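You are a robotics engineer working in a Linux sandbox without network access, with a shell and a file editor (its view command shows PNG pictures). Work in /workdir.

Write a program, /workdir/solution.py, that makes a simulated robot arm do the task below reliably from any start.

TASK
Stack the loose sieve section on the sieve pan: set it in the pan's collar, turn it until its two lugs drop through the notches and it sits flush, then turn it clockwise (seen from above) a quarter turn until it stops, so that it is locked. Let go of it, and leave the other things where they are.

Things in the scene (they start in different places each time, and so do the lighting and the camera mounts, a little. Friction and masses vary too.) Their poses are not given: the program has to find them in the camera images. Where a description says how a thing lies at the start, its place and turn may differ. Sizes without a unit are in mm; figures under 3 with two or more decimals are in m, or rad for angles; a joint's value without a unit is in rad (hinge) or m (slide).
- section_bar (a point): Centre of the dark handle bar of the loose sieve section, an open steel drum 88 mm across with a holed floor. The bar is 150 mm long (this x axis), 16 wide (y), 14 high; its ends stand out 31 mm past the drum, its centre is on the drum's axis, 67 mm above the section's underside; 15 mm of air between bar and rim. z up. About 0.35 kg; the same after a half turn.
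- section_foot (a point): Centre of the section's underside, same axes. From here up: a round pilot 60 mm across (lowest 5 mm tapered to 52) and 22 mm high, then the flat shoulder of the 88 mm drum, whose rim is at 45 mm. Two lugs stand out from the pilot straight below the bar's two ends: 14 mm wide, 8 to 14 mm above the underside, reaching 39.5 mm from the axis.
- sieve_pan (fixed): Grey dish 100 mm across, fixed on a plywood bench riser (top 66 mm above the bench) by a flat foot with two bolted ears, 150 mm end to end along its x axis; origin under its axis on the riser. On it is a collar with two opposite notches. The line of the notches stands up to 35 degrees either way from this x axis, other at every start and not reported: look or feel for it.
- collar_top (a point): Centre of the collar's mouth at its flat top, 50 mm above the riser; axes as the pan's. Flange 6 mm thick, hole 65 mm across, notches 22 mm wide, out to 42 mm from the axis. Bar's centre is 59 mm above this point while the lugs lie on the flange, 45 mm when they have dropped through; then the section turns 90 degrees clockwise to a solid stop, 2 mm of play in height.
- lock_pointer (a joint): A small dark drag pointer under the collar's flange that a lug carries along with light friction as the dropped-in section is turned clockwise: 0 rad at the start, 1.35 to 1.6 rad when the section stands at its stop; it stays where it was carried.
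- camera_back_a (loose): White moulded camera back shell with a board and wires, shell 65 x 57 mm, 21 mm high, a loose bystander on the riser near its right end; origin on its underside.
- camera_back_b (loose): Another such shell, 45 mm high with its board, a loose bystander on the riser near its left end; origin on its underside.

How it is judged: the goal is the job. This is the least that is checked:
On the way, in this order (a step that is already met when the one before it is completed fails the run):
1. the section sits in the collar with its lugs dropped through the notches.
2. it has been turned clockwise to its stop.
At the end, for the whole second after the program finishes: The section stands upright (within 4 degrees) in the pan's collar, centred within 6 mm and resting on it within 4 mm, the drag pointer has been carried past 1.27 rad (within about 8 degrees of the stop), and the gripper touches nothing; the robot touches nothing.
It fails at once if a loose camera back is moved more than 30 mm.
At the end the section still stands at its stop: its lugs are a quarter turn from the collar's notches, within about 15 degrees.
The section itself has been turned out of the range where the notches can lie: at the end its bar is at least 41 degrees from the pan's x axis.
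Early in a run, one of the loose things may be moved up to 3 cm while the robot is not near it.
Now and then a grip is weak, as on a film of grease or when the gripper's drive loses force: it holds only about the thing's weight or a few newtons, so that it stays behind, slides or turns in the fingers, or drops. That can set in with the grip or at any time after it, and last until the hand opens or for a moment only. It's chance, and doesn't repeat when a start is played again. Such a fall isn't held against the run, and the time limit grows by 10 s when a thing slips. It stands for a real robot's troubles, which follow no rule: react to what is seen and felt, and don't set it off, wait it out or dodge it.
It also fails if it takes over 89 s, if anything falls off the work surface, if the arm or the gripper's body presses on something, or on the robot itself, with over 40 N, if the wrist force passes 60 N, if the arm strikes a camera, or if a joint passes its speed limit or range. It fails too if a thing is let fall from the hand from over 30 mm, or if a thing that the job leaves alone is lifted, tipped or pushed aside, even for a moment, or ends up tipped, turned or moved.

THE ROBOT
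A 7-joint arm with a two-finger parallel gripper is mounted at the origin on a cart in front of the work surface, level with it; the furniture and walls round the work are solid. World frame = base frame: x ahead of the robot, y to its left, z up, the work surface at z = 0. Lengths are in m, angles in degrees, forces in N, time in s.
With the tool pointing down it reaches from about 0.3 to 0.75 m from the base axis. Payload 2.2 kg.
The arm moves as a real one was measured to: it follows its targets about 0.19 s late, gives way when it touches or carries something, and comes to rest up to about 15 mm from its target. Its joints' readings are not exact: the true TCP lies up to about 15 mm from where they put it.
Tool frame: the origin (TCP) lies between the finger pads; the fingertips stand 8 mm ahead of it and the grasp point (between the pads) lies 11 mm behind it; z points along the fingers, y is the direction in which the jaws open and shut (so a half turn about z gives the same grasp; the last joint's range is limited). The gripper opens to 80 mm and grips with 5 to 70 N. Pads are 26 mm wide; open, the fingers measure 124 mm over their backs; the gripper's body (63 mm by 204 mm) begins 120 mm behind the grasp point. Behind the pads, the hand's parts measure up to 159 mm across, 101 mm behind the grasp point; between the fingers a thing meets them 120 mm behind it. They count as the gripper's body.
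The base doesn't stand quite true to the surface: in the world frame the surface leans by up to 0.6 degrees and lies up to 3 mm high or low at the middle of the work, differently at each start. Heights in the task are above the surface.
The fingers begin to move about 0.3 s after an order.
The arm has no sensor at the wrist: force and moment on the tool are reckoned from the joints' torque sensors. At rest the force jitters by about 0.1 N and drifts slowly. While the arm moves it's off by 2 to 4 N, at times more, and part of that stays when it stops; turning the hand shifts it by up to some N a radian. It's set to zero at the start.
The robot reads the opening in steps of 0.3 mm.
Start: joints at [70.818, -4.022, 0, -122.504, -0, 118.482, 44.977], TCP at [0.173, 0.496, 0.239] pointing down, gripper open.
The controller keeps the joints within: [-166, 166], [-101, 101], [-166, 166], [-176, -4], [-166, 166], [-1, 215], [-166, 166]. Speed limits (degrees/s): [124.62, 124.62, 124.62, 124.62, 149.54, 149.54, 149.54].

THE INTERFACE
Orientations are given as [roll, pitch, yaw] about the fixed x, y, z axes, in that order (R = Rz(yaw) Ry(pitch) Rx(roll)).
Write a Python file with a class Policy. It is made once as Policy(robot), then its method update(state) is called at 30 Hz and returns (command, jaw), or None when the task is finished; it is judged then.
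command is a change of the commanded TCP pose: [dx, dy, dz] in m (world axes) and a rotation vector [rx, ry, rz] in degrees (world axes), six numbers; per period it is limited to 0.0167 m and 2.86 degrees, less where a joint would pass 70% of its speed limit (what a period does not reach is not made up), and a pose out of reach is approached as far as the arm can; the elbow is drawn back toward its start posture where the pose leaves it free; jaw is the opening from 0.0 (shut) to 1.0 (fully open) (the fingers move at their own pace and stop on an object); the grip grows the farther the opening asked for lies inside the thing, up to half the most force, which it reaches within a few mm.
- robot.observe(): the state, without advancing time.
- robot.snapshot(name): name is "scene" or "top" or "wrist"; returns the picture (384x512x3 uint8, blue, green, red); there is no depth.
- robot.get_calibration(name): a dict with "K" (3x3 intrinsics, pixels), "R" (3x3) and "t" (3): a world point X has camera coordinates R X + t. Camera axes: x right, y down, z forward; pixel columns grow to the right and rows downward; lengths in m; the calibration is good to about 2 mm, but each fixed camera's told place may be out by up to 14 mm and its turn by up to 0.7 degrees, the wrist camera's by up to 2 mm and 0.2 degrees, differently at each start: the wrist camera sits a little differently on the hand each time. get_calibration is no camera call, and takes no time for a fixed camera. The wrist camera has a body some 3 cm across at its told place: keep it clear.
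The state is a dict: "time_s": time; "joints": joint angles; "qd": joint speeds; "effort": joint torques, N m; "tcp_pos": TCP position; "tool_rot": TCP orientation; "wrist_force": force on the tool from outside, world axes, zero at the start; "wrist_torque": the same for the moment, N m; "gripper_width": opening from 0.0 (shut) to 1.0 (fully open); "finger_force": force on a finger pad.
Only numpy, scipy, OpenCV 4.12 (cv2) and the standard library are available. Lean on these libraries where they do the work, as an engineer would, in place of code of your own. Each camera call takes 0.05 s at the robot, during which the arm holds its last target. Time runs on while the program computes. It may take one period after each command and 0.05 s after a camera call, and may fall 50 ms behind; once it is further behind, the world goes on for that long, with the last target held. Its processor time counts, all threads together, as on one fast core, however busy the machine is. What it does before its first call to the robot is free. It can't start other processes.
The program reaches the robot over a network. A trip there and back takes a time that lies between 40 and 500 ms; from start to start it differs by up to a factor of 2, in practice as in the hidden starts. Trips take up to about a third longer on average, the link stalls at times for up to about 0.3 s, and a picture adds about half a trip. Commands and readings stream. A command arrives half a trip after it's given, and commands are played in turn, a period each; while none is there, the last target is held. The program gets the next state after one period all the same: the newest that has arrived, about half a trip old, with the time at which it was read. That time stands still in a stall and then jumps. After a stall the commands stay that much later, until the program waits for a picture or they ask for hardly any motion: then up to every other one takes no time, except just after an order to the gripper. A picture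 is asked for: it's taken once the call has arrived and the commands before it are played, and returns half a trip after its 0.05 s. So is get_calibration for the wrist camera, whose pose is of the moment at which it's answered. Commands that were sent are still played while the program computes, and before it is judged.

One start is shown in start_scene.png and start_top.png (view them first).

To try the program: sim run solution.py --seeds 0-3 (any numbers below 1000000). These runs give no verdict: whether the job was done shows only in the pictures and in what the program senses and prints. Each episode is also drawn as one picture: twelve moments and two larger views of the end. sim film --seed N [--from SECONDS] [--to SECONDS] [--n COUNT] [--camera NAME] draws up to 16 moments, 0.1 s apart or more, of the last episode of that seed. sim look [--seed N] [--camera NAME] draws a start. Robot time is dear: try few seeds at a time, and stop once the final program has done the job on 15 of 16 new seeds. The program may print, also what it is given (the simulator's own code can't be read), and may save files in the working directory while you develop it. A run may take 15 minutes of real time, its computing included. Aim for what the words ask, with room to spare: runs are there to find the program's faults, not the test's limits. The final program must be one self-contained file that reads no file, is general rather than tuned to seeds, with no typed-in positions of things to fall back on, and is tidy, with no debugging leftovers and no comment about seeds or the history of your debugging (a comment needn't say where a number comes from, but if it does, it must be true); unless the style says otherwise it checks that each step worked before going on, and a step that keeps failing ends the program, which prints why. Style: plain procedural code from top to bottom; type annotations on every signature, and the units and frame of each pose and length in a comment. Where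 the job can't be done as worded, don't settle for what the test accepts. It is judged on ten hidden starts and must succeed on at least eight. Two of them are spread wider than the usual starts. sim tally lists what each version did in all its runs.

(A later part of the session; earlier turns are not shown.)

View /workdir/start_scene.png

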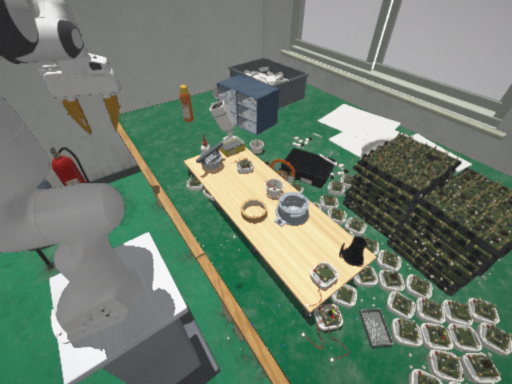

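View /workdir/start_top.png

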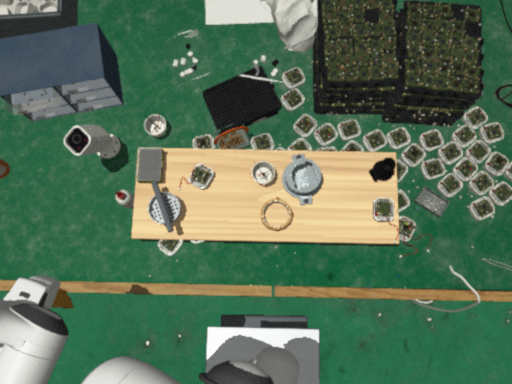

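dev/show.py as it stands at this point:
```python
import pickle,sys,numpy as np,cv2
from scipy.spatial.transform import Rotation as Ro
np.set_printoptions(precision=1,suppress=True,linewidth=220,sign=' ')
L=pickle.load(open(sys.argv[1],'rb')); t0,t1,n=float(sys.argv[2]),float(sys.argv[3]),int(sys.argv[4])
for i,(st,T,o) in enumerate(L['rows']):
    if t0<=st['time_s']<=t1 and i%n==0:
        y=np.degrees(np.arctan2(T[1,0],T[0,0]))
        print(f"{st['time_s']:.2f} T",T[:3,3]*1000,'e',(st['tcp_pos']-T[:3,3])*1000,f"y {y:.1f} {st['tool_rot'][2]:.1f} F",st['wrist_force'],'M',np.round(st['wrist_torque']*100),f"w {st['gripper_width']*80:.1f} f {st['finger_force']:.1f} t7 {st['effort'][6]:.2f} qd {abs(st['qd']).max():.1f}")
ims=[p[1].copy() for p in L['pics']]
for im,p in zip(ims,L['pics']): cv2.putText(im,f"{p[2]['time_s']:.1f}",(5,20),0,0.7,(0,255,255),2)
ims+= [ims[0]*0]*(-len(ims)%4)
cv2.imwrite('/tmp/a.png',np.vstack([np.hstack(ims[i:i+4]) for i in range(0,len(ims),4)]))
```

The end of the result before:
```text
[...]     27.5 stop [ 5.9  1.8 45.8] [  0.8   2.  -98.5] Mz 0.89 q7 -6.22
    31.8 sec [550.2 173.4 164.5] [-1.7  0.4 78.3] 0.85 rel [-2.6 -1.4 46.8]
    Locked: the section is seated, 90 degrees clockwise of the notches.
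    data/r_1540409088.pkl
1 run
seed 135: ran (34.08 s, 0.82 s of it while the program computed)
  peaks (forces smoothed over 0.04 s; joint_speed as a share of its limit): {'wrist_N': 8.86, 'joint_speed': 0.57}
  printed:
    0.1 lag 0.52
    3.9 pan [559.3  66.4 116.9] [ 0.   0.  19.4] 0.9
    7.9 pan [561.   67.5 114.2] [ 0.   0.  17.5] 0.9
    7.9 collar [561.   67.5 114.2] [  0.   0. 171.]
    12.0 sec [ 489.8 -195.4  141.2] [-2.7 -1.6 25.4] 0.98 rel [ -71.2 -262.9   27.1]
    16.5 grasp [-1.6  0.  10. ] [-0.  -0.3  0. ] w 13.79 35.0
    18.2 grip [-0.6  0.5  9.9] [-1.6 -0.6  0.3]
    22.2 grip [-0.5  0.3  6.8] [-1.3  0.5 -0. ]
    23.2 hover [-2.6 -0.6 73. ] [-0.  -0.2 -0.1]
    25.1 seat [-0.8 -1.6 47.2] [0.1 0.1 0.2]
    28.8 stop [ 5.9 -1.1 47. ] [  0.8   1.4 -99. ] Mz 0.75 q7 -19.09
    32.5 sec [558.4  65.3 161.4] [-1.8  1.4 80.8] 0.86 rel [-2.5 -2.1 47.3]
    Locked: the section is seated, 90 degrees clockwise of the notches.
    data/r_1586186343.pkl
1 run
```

```bash
cd /workdir; cat > dev/feel.py <<'E'

_sc=survey_collar
def survey_collar(arm,g):
    c=yield from _sc(arm,g)
    k=np.random.default_rng().integers(1000)
    rel=wrap(yaw_of(c.pose)-c.ears)
    dy=DY if abs(rel+DY)<40 else -DY
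    a=k/1000*6.283
    c.pose=nearest_half_turn(shifted(c.pose,[DX*np.cos(a),DX*np.sin(a),0,0,0,dy]),WRIST_AT_NOTCHES); LOG['collar']=c.pose; say('INJECT',DX,dy,rel)
    return c
E
(cat solution.py dev/wrap.py dev/feel.py; echo "DX,DY=0.0,25") > dev/feel_a.py; (cat solution.py dev/wrap.py dev/feel.py; echo "DX,DY=0.010,-10") > dev/feel_b.py
sim run dev/feel_a.py --seeds 21-22 | grep -v -e drawn -e ' pan \['; sim run dev/feel_b.py --seeds 23-25 | grep -v -e drawn -e ' pan \['
```

```text
seed 21: ran (39.32 s, 0.78 s of it while the program computed)
  peaks (forces smoothed over 0.04 s; joint_speed as a share of its limit): {'wrist_N': 9.36, 'joint_speed': 0.58}
  printed:
    0.1 lag 0.47
    7.5 collar [505.7 205.6 120.4] [   0.    0. -163.]
    7.5 INJECT 0.0 -25 35.66
    12.2 sec [ 593.5 -188.3  143.3] [-2.7  0.1 29.4] 0.93 rel [  87.8 -393.9   22.9]
    16.7 grasp [-5.2  0.  11.8] [-0.   0.4 -0. ] w 12.64 35.0
    18.3 grip [-4.1 -0.3 12. ] [-2.3  0.3  0.1]
    22.1 grip [-4.4 -0.2 11.4] [-1.7 -0.3 -0. ]
    23.2 hover [ 0.3  0.4 70.5] [-0.  -0.   0.2]
    30.6 seat [-2.8 -0.4 45.5] [0.2 0.9 2. ]
    34.3 stop [ 4.2  2.5 44.2] [   0.4    0.8 -100.1] Mz 0.5 q7 -24.01
    37.8 sec [509.4 202.5 166. ] [ -1.    1.3 109.2] 0.88 rel [ 3.7 -3.1 45.6]
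    Locked: the section is seated, 83 degrees clockwise of the notches.
    data/r_1664368225.pkl
seed 22: ran (39.04 s, 0.7 s of it while the program computed)
  peaks (forces smoothed over 0.04 s; joint_speed as a share of its limit): {'wrist_N': 8.93, 'joint_speed': 0.48}
  printed:
    0.1 lag 0.53
    6.4 collar [ 577.7 -134.9  118.9] [0. 0. 3.]
    6.4 INJECT 0.0 25 -3.06
    9.1 sec [599.7   2.9 142. ] [-1.7 -0.4  0.7] 0.98 rel [ 22.  137.9  23.1]
    14.0 grasp [-1.2  0.  12.3] [-0.  -0.2  0. ] w 13.5 35.0
    15.8 grip [-1.8 -0.3  7. ] [-1.2 -1.2  0. ]
    18.1 grip [-2.  -0.5  5.9] [-0.8 -1.3  0. ]
    19.1 hover [-1.2 -0.4 71.4] [-0.4  0.4  0.2]
    29.9 seat [-0.9  0.6 45.4] [-0.3 -0.6 -0.4]
    33.6 stop [-3.1  4.7 45.6] [  -0.4   -0.8 -100.6] Mz 0.94 q7 128.35
    37.5 sec [ 575.5 -133.   163.8] [-0.9  1.7 88.1] 1.0 rel [-2.2  1.9 44.9]
    Locked: the section is seated, 96 degrees clockwise of the notches.
    data/r_1652709991.pkl
2 run
seed 23: ran (94.17 s, 2.45 s of it while the program computed)
  peaks (forces smoothed over 0.04 s; joint_speed as a share of its limit): {'wrist_N': 16.01, 'joint_speed': 0.65}
  printed:
    0.1 lag 0.52
    7.1 collar [548.8  75.7 121.5] [  0.   0. 132.]
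    7.1 INJECT 0.01 10 -32.81
    10.1 sec [ 512.6 -250.1  147.9] [  0.8   0.5 138.6] 0.92 rel [ -45.8 -323.    26.4]
    14.4 grasp [-0.4  0.  11.1] [-0. -0.  0.] w 13.5 35.0
    16.1 grip [ 1.  -0.6 10.7] [0.6 1.7 0.4]
    19.4 grip [ 0.9 -0.6  8.5] [1.  2.7 0. ]
    20.5 hover [-0.3 -0.6 72. ] [ 0.1 -0.2 -0. ]
    Setback at 28.1 s: the pilot does not enter the collar.
    32.0 sec [578.8  84.3 192.2] [ -0.    1.9 141.6] 0.97 rel [20.4 11.5 70.7]
    36.2 grasp [ 0.6  0.  11.2] [-0. -0.  0.] w 13.5 34.99
    37.6 grip [ 2.7 -0.7 11.4] [-0.5  2.8 -0.1]
    39.3 grip [ 2.8 -0.4 11. ] [-0.5  3.2 -0.4]
    40.5 hover [ 1.3  0.3 71.9] [-0.  -0.  -0.3]
    Setback at 48.1 s: the pilot does not enter the collar.
    52.0 sec [573.6  83.9 191.3] [ -0.1   2.2 143.1] 0.97 rel [15.2 11.1 69.8]
    56.1 grasp [ 0.7  0.  11.1] [-0.  -0.1  0. ] w 13.5 34.99
    57.5 grip [ 3.1 -0.7 10.6] [-0.7  3.7 -0.3]
    59.2 grip [ 3.1 -0.7 11.3] [-0.8  3.3 -0.1]
    60.4 hover [ 1.2  0.8 72.1] [ 0.   0.1 -0. ]
    Setback at 68.0 s: the pilot does not enter the collar.
    71.9 sec [539.7  70.4 181.1] [-21.7  17.7 133.3] 0.85 rel [-18.7  -2.4  59.6]
    77.0 grasp [ 6.9  0.  12.4] [-0.  -0.8  0. ] w 13.5 19.76
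    Setback at 78.0 s: the section is not between the fingers.
    82.1 sec [540.   69.9 181.6] [-20.8  18.1 136.1] 0.82 rel [-18.4  -2.9  60.1]
    87.1 grasp [ 4.7  0.  12.1] [-0.  -0.5  0. ] w 13.5 20.94
    Setback at 88.2 s: the section is not between the fingers.
    92.3 sec [540.7  69.7 182.6] [-19.5  17.6 139.8] 0.82 rel [-17.7  -3.2  61. ]
    Giving up: the section is still not locked after 5 tries.
    data/r_1836888524.pkl
seed 24: ran (54.69 s, 0.78 s of it while the program computed)
  peaks (forces smoothed over 0.04 s; joint_speed as a share of its limit): {'wrist_N': 14.87, 'joint_speed': 0.56}
  printed:
    0.1 lag 0.45
    5.8 collar [ 564.7 -178.4  119.2] [ 0.  0. 31.]
    5.8 INJECT 0.01 -10 30.78
    8.9 sec [565.7  77.2 143.1] [-1.6 -2.7 14.9] 0.91 rel [  0.2 265.5  23.9]
    13.2 grasp [-3.4  0.  10.6] [-0.   0.1 -0. ] w 13.5 35.0
    14.7 grip [-3.8  1.6 10. ] [-0.9 -2.  -0.2]
    17.6 grip [-3.6  1.4  9.6] [-0.5 -1.7 -0. ]
    18.6 hover [-1.   0.1 71.5] [ 0.1  0.3 -0. ]
    Setback at 26.1 s: the pilot does not enter the collar.
    29.5 sec [ 583.  -198.9  186.9] [-1.8 -0.7 19.6] 0.91 rel [ 17.4 -10.6  67.7]
    33.3 grasp [-1.6  0.   9.3] [-0.  0. -0.] w 13.5 35.0
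    34.5 grip [-0.8  1.5 10.1] [-0.9 -0.9 -0. ]
    36.1 grip [-0.4  1.5 11. ] [-0.8 -0.7 -0. ]
    37.1 hover [ 0.1  0.7 70.9] [-0.1  0.1 -0.7]
    45.9 seat [ 2.3  0.1 47.1] [-1.  -0.6  2.2]
    49.5 stop [ 1.5 -1.3 47.1] [ -0.4  -1.1 -98.6] Mz 0.3 q7 100.05
    53.2 sec [ 562.3 -182.8  165.6] [ -1.    1.8 114.9] 0.99 rel [ 2.9 -3.6 46.3]
    Locked: the section is seated, 91 degrees clockwise of the notches.
    data/r_1761688193.pkl
seed 25: ran (98.57 s, 2.21 s of it while the program computed)
  peaks (forces smoothed over 0.04 s; joint_speed as a share of its limit): {'wrist_N': 16.84, 'joint_speed': 0.62}
  printed:
    0.1 lag 0.52
    7.7 collar [540.5  19.9 119.3] [  0.   0. 163.]
    7.7 INJECT 0.01 -10 -12.15
    12.4 sec [ 584.3 -196.9  145.2] [  1.7   2.9 171.3] 0.97 rel [  34.1 -219.3   25.8]
    17.2 grasp [ 0.2  0.  12.8] [-0.  -0.2  0. ] w 12.92 29.42
    Setback at 18.4 s: the section is not between the fingers.
    22.1 sec [ 590.5 -196.3  145.1] [  1.5   1.5 171.2] 0.9 rel [  40.3 -218.6   25.8]
    26.8 grasp [-0.1  0.  11.4] [-0.   0.1 -0. ] w 12.64 35.0
    28.5 grip [-0.4  1.  10.4] [-1.8 -0.9  0.2]
    32.8 grip [-0.4  1.   9. ] [-1.7 -0.9  0.2]
    33.8 hover [ 1.7  0.1 72.5] [-0.2 -0.  -0.1]
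    Setback at 41.4 s: the pilot does not enter the collar.
    45.3 sec [538.2   9.5 179.1] [ -7.1   8.9 152.8] 0.81 rel [-12.  -12.8  59.8]
    Setback at 47.5 s: the section is not where it was seen.
    50.5 sec [537.9   8.4 178.8] [-22.8   9.7 153. ] 0.83 rel [-12.3 -13.9  59.4]
    55.5 grasp [ 0.7  0.  11.9] [-0. -0.  0.] w 12.64 35.0
    56.9 grip [ 1.8  0.9 10.5] [1.4 0.5 0.1]
    58.8 grip [ 1.8  1.2 11.7] [0.4 0.2 0. ]
    59.9 hover [ 2.5  3.5 72.5] [ 0.3 -0.6 -0.1]
    Setback at 67.6 s: the pilot does not enter the collar.
    71.5 sec [568.8  33.2 190.7] [  0.6   0.1 152.6] 0.85 rel [18.6 10.8 71.4]
    76.1 grasp [-1.   0.   9.6] [-0.  -0.4  0. ] w 12.92 30.57
    77.5 grip [2.5 1.  8.6] [-1.3  2.3  0.2]
    79.2 grip [2.5 1.1 9.1] [-1.1  2.2  0.1]
    80.4 hover [ 1.6  0.2 72.2] [-0.   0.   0.1]
    89.6 seat [ 2. -3. 47.] [-1.  -0.   1.7]
    93.2 stop [ 9.2 -3.7 47.1] [   0.2    0.6 -100. ] Mz 0.76 q7 -12.56
    97.0 sec [537.3  21.3 165.5] [-1.5  0.8 71.5] 0.88 rel [-5.2  5.5 46.1]
    Locked: the section is seated, 89 degrees clockwise of the notches.
    data/r_1819020992.pkl
3 run
```

```bash
cd /workdir; python3 dev/show.py data/r_1055456688.pkl 14 15.7 3 | cut -c1-175; echo; python3 dev/show.py data/r_1819020992.pkl 16.3 18.6 3| cut -c1-175; echo; python3 dev/show.py data/r_1819020992.pkl 75.3 76.8 3| cut -c1-175; echo;  python3 dev/show.py data/r_1836888524.pkl 75.5 78.3 3| cut -c1-175; python3 -c "
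import cv2; a=cv2.imread('/tmp/a.png'); cv2.imwrite('/tmp/b.png',a[-768:])"
```

View /tmp/b.png

```text
14.04 T [ 563.1   27.2  130.6] e [ 0.2 -0.1  2.2] y 55.4 55.3 F [-1.7 -1.2  0.3] M [-43.  39. -28.] w 43.9 f 0.0 t7 -0.05 qd 0.9
14.14 T [ 563.1   27.2  130.6] e [ 0.2 -0.1  2.2] y 55.4 55.3 F [-1.9 -1.2  0.4] M [-36.  43. -29.] w 43.9 f 0.0 t7 -0.09 qd 0.9
14.24 T [ 563.1   27.2  130.6] e [ 0.2 -0.2  2.2] y 55.4 55.3 F [-1.8 -0.8  0.4] M [-29.  40. -28.] w 43.9 f 0.0 t7 -0.05 qd 0.8
14.34 T [ 563.1   27.2  130.6] e [ 0.2 -0.2  2.2] y 55.4 55.3 F [-1.8 -0.7  0.3] M [-22.  42. -28.] w 41.4 f 0.0 t7 -0.08 qd 0.8
14.44 T [ 563.1   27.2  130.6] e [ 0.2 -0.3  2.2] y 55.4 55.3 F [-2.2 -0.6  0.3] M [-19.  50. -32.] w 32.5 f 0.0 t7 -0.08 qd 0.7
14.54 T [ 563.1   27.2  130.6] e [ 0.2 -0.3  2.2] y 55.4 55.3 F [-2.5 -0.3  0. ] M [-15.  54. -33.] w 22.7 f 0.0 t7 -0.12 qd 0.7
14.64 T [ 563.1   27.2  130.6] e [ 0.4 -0.2  2.2] y 55.4 55.3 F [-3.3 -0.1  0.7] M [-19.  62. -43.] w 13.5 f 35.0 t7 -0.22 qd 0.9
14.74 T [ 563.1   27.2  130.6] e [ 0.5 -0.2  2.2] y 55.4 55.3 F [-3.4  0.4  1.5] M [-11.  74. -46.] w 13.5 f 35.0 t7 -0.22 qd 0.6
14.84 T [ 563.5   27.1  133.4] e [ 0.   0.  -0.6] y 55.3 55.3 F [-3.8  0.3  1.6] M [-18.  91. -44.] w 14.1 f 15.5 t7 -0.23 qd 0.7
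14.94 T [ 563.5   27.1  141.8] e [-0. -0. -9.] y 55.3 55.3 F [-3.7  0.4  1.8] M [-17.  85. -39.] w 14.4 f 11.8 t7 -0.16 qd 0.6
15.04 T [ 563.5   27.1  157.1] e [ -0.    0.  -24.3] y 55.3 55.3 F [-3.4  0.5  1.5] M [-12.  81. -34.] w 14.4 f 11.8 t7 -0.15 qd 0.6
15.14 T [ 563.5   27.1  176. ] e [ -0.    0.  -43.2] y 55.3 55.3 F [-3.6  0.3  1.9] M [-16.  84. -36.] w 14.4 f 11.8 t7 -0.15 qd 0.5
15.24 T [ 563.5   27.1  194.8] e [  0.2   0.  -61.5] y 55.3 55.3 F [-3.   0.2 -1.3] M [ -1.  66. -26.] w 14.4 f 11.8 t7 -0.11 qd 1.5
15.34 T [ 563.5   27.1  210.2] e [  1.5   0.2 -72.1] y 55.3 55.3 F [-2.9 -0.5 -3.1] M [ -7.  68. -32.] w 14.4 f 11.8 t7 -0.15 qd 10.2
15.44 T [ 563.5   27.1  218.5] e [  2.7   0.3 -67.8] y 55.3 55.4 F [-3.4 -0.7 -3.7] M [  7.  90. -42.] w 13.5 f 11.7 t7 -0.29 qd 21.4
15.54 T [ 563.5   27.1  219.1] e [  4.7   0.2 -48.9] y 55.3 55.3 F [-1.3 -0.4 -0.9] M [  4.  37. -20.] w 2.3 f 0.0 t7 -0.07 qd 24.6
15.64 T [ 563.5   27.1  219.1] e [  6.3  -0.3 -27.5] y 55.3 55.3 F [-1.5 -0.5  2. ] M [-30.  36. -26.] w 0.6 f 0.0 t7 -0.12 qd 22.5

16.39 T [ 584.6 -194.6  128.9] e [-0.4 -0.1  0.3] y -8.8 -8.8 F [-1.1  2.5  0.5] M [-33. -11. -10.] w 43.9 f 0.0 t7 0.27 qd 0.8
16.49 T [ 584.6 -194.6  128.9] e [-0.4  0.   0.3] y -8.8 -8.8 F [-1.6  2.3  0.4] M [-32. -16. -12.] w 43.9 f 0.0 t7 0.25 qd 0.8
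16.59 T [ 584.6 -194.6  128.9] e [-0.4  0.1  0.2] y -8.8 -8.8 F [-1.4  1.9  0.5] M [-26. -17. -12.] w 43.9 f 0.0 t7 0.23 qd 0.7
16.69 T [ 584.6 -194.6  128.9] e [-0.4  0.2  0.2] y -8.8 -8.8 F [-1.6  2.   0.7] M [-30. -17. -12.] w 38.5 f 0.0 t7 0.23 qd 0.7
16.79 T [ 584.6 -194.6  128.9] e [-0.3  0.3  0.2] y -8.8 -8.8 F [-1.6  1.4  1. ] M [-25. -20. -14.] w 29.3 f 0.0 t7 0.24 qd 0.7
16.89 T [ 584.6 -194.6  128.9] e [-0.3  0.3  0.2] y -8.8 -8.8 F [-1.6  1.2  1. ] M [-23. -17. -12.] w 19.2 f 0.0 t7 0.23 qd 0.7
16.99 T [ 584.6 -194.6  128.9] e [-0.3  0.2  0.2] y -8.8 -8.9 F [-1.7  1.2  1.3] M [-20.  -9. -12.] w 13.5 f 35.0 t7 0.25 qd 0.7
17.09 T [ 584.6 -194.6  128.9] e [-0.3  0.2  0.3] y -8.8 -8.9 F [-1.3  1.4  1. ] M [-35.  -2. -10.] w 13.5 f 35.0 t7 0.27 qd 0.6
17.19 T [ 584.3 -194.4  131.7] e [ 0.   0.1 -2.6] y -8.9 -8.9 F [-2.3  0.5  0.4] M [-38.  -6. -13.] w 13.2 f 27.6 t7 0.24 qd 0.6
17.29 T [ 584.3 -194.4  143.6] e [  0.    0.1 -14.5] y -8.9 -8.9 F [-1.5  0.9  0.5] M [-29.  -8. -11.] w 13.2 f 27.0 t7 0.29 qd 0.6
17.39 T [ 584.3 -194.4  161.4] e [  0.    0.1 -32.3] y -8.9 -8.9 F [-1.7  1.3  1. ] M [-32.  -9. -11.] w 13.2 f 27.0 t7 0.24 qd 0.6
17.49 T [ 584.3 -194.4  181.3] e [  0.    0.1 -52.2] y -8.9 -8.9 F [-1.6  1.4  0.8] M [-33.  -8. -11.] w 13.2 f 27.0 t7 0.27 qd 0.5
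17.59 T [ 584.3 -194.4  199.1] e [  0.4   0.1 -69.7] y -8.9 -8.9 F [-2.4  1.3 -1. ] M [-29.  -4. -14.] w 13.2 f 27.0 t7 0.25 qd 1.3
17.69 T [ 584.3 -194.4  211. ] e [  2.9  -0.6 -78.3] y -8.9 -8.9 F [-1.3  2.  -3. ] M [-33.  -3. -10.] w 13.2 f 27.0 t7 0.30 qd 7.1
17.79 T [ 584.3 -194.4  213.6] e [  5.6  -1.2 -70.7] y -8.9 -8.9 F [-1.3 -0.1 -2.2] M [-10.  -3. -10.] w 12.9 f 27.0 t7 0.28 qd 18.4
17.89 T [ 584.3 -194.4  213.6] e [  8.2  -2.  -52.5] y -8.9 -8.9 F [-2.7  1.7  0.1] M [-37. -33. -23.] w 4.0 f 0.0 t7 0.18 qd 23.9
17.99 T [ 584.3 -194.4  213.6] e [ 10.3  -2.5 -29.7] y -8.9 -8.9 F [-0.3  1.2  1.5] M [-28.  -5.  -7.] w 0.6 f 0.0 t7 0.34 qd 23.2
18.09 T [ 584.3 -194.4  213.6] e [ 10.8  -2.3 -10.5] y -8.9 -9.0 F [-1.5  1.8  3.6] M [-35. -12. -13.] w 0.6 f 0.0 t7 0.30 qd 14.4
18.19 T [ 584.3 -194.4  213.6] e [10.2 -1.7 -0.6] y -8.9 -9.0 F [-0.2  0.8  1.5] M [-9.  7. -2.] w 0.6 f 0.0 t7 0.40 qd 4.9
18.29 T [ 584.3 -194.4  213.6] e [ 9.5 -1.3  1. ] y -8.9 -8.9 F [-0.9  0.8  0. ] M [-13. -12. -10.] w 0.6 f 0.0 t7 0.29 qd 1.3
18.39 T [ 584.3 -194.4  213.6] e [ 8.9 -1.   0.6] y -8.9 -8.9 F [-2.1  0.7  1.2] M [-20. -17. -16.] w 0.6 f 0.0 t7 0.25 qd 0.7
18.49 T [ 584.3 -194.4  213.6] e [ 8.7 -1.   0.5] y -8.9 -8.9 F [-2.   0.3  1.2] M [-15. -19. -16.] w 0.6 f 0.0 t7 0.22 qd 0.4
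18.59 T [ 584.3 -194.4  213.6] e [ 8.7 -1.   0.5] y -8.9 -9.0 F [-2.4  0.   1.2] M [-13. -21. -17.] w 0.6 f 0.0 t7 0.20 qd 0.3

75.37 T [ 567.6   34.6  174.3] e [-2.2 -2.2  3.3] y 152.7 152.9 F [ 2.   0.6  2.2] M [-2.  7. -9.] w 43.9 f 0.0 t7 -0.40 qd 0.0
75.47 T [ 567.6   34.6  174.3] e [-2.2 -2.2  3.3] y 152.7 152.9 F [ 1.8  0.8  2.3] M [-5.  7. -8.] w 43.9 f 0.0 t7 -0.41 qd 0.1
75.57 T [ 567.6   34.6  174.3] e [-2.2 -2.2  3.3] y 152.7 152.9 F [ 2.   0.7  2.1] M [-6.  9. -9.] w 43.9 f 0.0 t7 -0.41 qd 0.0
75.67 T [ 567.6   34.6  174.3] e [-2.2 -2.2  3.3] y 152.7 152.9 F [ 2.2  1.   2. ] M [-4.  8. -9.] w 38.5 f 0.0 t7 -0.39 qd 0.1
75.77 T [ 567.6   34.6  174.3] e [-2.2 -2.2  3.3] y 152.7 152.9 F [ 1.8  0.7  2.3] M [-4.  8. -9.] w 29.3 f 0.0 t7 -0.43 qd 0.0
75.87 T [ 567.6   34.6  174.3] e [-2.1 -2.1  3.3] y 152.7 152.9 F [ 0.9  1.1  1.7] M [10.  3. -4.] w 19.2 f 0.2 t7 -0.36 qd 0.4
75.97 T [ 567.6   34.6  174.3] e [-2.  -1.9  3.3] y 152.7 153.0 F [-0.7 -0.1  1.3] M [ 16. -23.   0.] w 12.6 f 35.0 t7 -0.29 qd 0.2
76.07 T [ 567.6   34.6  174.3] e [-2.  -1.8  3.3] y 152.7 153.0 F [-0.1 -0.5  0.9] M [ 11. -23.   1.] w 12.6 f 35.0 t7 -0.31 qd 0.1
76.17 T [ 565.6   32.7  180.2] e [ 0.   0.  -2.5] y 153.0 153.0 F [-0.2 -0.3  1.3] M [ 15. -28.   2.] w 12.9 f 30.2 t7 -0.28 qd 0.0
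76.27 T [ 565.6   32.7  190.6] e [  0.    0.  -12.9] y 153.0 153.0 F [-0.2 -0.   1.1] M [ 13. -27.   2.] w 12.9 f 30.0 t7 -0.30 qd 0.0
76.37 T [ 565.6   32.7  203.8] e [  0.    0.  -26.1] y 153.0 153.0 F [-0.2  0.1  1.1] M [ 12. -25.   1.] w 12.9 f 30.0 t7 -0.29 qd 0.0
76.47 T [ 565.6   32.7  214.2] e [  0.    0.  -36.5] y 153.0 153.0 F [-0.2  0.1  1. ] M [ 11. -26.   1.] w 12.9 f 30.0 t7 -0.30 qd 0.0
76.57 T [ 565.6   32.7  216.7] e [  0.1   0.  -38.8] y 153.0 153.0 F [-0.9  0.4 -0.8] M [  7. -34.   7.] w 12.9 f 30.0 t7 -0.26 qd 0.5
76.67 T [ 565.6   32.7  216.7] e [  0.6   0.1 -37. ] y 153.0 153.0 F [-0.1  1.  -2.6] M [-14.  -9.   4.] w 12.6 f 35.0 t7 -0.27 qd 2.9
76.77 T [ 565.6   32.7  216.7] e [  1.2   0.1 -31.1] y 153.0 153.0 F [-0.7 -0.  -3.1] M [ -4. -22.   4.] w 12.6 f 35.0 t7 -0.27 qd 10.1

75.53 T [ 542.7   76.7  173.8] e [ 2.2 -6.1 10.7] y 133.7 134.4 F [-6.6  6.3  0.4] M [  -2.  118. -153.] w 43.9 f 0.0 t7 -1.02 qd 19.9
75.63 T [ 542.7   76.7  173.8] e [ 3.3 -4.5  5.3] y 133.7 134.3 F [-5.   5.3  1. ] M [ -15.  125. -122.] w 43.9 f 0.0 t7 -0.69 qd 9.5
75.73 T [ 542.7   76.7  173.8] e [ 4.1 -3.8  3. ] y 133.7 134.2 F [-6.3  8.3  1.9] M [ -11.  140. -177.] w 43.9 f 0.0 t7 -1.20 qd 3.3
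75.83 T [ 542.7   76.7  173.8] e [ 4.6 -3.7  2.8] y 133.7 134.2 F [-4.9  7.2  1.3] M [  -4.  121. -146.] w 43.9 f 0.0 t7 -0.92 qd 0.9
75.93 T [ 542.7   76.7  173.8] e [ 4.8 -3.6  3.1] y 133.7 134.1 F [-4.3  6.6  0.7] M [  -0.  112. -133.] w 43.9 f 0.0 t7 -0.86 qd 0.4
76.03 T [ 542.7   76.7  173.8] e [ 4.9 -3.6  3.2] y 133.7 134.1 F [-4.6  6.6  0.8] M [  -1.  113. -136.] w 43.9 f 0.0 t7 -0.87 qd 0.1
76.13 T [ 542.7   76.7  173.8] e [ 5.  -3.6  3.2] y 133.7 134.1 F [-4.6  6.4  0.8] M [  -1.  113. -133.] w 43.9 f 0.0 t7 -0.84 qd 0.1
76.23 T [ 542.7   76.7  173.8] e [ 5.  -3.6  3.2] y 133.7 134.1 F [-4.6  6.4  0.7] M [  -3.  113. -133.] w 43.9 f 0.0 t7 -0.84 qd 0.1
76.33 T [ 542.7   76.7  173.8] e [ 5.  -3.6  3.2] y 133.7 134.1 F [-4.6  6.4  1. ] M [  -2.  115. -134.] w 43.9 f 0.0 t7 -0.83 qd 0.0
76.43 T [ 542.7   76.7  173.8] e [ 5.  -3.6  3.2] y 133.7 134.1 F [-4.7  6.4  0.9] M [  -3.  115. -133.] w 43.4 f 0.0 t7 -0.83 qd 0.0
76.53 T [ 542.7   76.7  173.8] e [ 5.  -3.6  3.2] y 133.7 134.1 F [-4.9  6.5  0.9] M [  -3.  116. -134.] w 35.6 f 0.0 t7 -0.83 qd 0.1
76.63 T [ 542.7   76.7  173.8] e [ 5.  -3.6  3.2] y 133.7 134.1 F [-4.6  6.5  1.2] M [  -5.  118. -135.] w 25.8 f 0.0 t7 -0.84 qd 0.0
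76.73 T [ 542.7   76.7  173.8] e [ 4.9 -3.8  3.1] y 133.7 134.1 F [-6.9  3.5  2.7] M [ -84.  150. -168.] w 16.1 f 1.5 t7 -0.89 qd 1.3
76.83 T [ 542.7   76.7  173.8] e [ 4.8 -4.5  2.9] y 133.7 134.0 F [-7.8  4.6  1.5] M [ -28.  154. -151.] w 13.5 f 35.0 t7 -0.93 qd 0.1
76.93 T [ 542.7   76.7  173.8] e [ 4.8 -4.5  2.9] y 133.7 134.0 F [-7.4  4.8  1.5] M [ -36.  147. -161.] w 12.9 f 35.4 t7 -0.99 qd 0.1
77.03 T [ 547.5   72.2  181.8] e [-0.   0.  -5.1] y 134.0 134.0 F [-7.3  5.   1.2] M [ -35.  147. -162.] w 13.8 f 16.7 t7 -1.00 qd 0.0
77.13 T [ 547.5   72.2  193.6] e [ -0.    0.  -16.9] y 134.0 134.0 F [-7.5  4.7  1.3] M [ -35.  148. -163.] w 13.8 f 16.5 t7 -0.98 qd 0.0
77.23 T [ 547.5   72.2  207.1] e [ -0.    0.  -30.4] y 134.0 134.0 F [-7.4  4.7  1.3] M [ -37.  148. -159.] w 13.8 f 16.5 t7 -0.98 qd 0.1
77.33 T [ 547.5   72.2  217.3] e [ -0.   -0.  -40.6] y 134.0 134.0 F [-7.3  4.7  1.2] M [ -36.  148. -159.] w 13.8 f 16.5 t7 -0.97 qd 0.0
77.43 T [ 547.5   72.2  219.7] e [  0.2   0.  -42.4] y 134.0 134.0 F [-7.1  5.4 -1.6] M [ -24.  166. -155.] w 13.8 f 16.5 t7 -0.95 qd 1.5
77.53 T [ 547.5   72.2  219.7] e [  0.4   0.1 -39. ] y 134.0 134.0 F [-6.8  4.6 -3.7] M [ -20.  151. -155.] w 13.8 f 16.5 t7 -0.97 qd 10.5
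77.63 T [ 547.5   72.2  219.7] e [  0.8   0.2 -30.8] y 134.0 134.0 F [-5.9  3.4 -2.6] M [ -40.  161. -129.] w 14.1 f 16.5 t7 -0.69 qd 18.0
77.73 T [ 547.5   72.2  219.7] e [  1.5   0.3 -19.6] y 134.0 134.0 F [-6.8  3.1 -0.1] M [ -49.  140. -153.] w 12.9 f 16.5 t7 -0.81 qd 13.7
77.83 T [ 547.5   72.2  219.7] e [ 3.1  0.4 -8.4] y 134.0 133.8 F [-6.3  4.7  0.9] M [   1.  111. -138.] w 2.6 f 0.0 t7 -0.88 qd 9.8
77.93 T [ 547.5   72.2  219.7] e [ 3.7  0.8 -2.3] y 134.0 133.6 F [-6.1  5.6  1.6] M [  -3.  121. -138.] w 0.6 f 0.0 t7 -0.87 qd 4.1
78.03 T [ 547.5   72.2  219.7] e [ 3.7  0.9 -0.9] y 134.0 133.6 F [-6.1  4.6  0.4] M [  -0.  119. -132.] w 0.6 f 0.0 t7 -0.84 qd 0.1
78.13 T [ 547.5   72.2  219.7] e [ 3.5  0.8 -1.1] y 134.0 133.6 F [-6.3  5.3 -0.3] M [   6.  115. -137.] w 0.6 f 0.0 t7 -0.90 qd 0.3
78.23 T [ 547.5   72.2  219.7] e [ 3.5  0.8 -1.1] y 134.0 133.6 F [-6.2  5.5  0.2] M [   3.  118. -136.] w 0.6 f 0.0 t7 -0.89 qd 0.1
```

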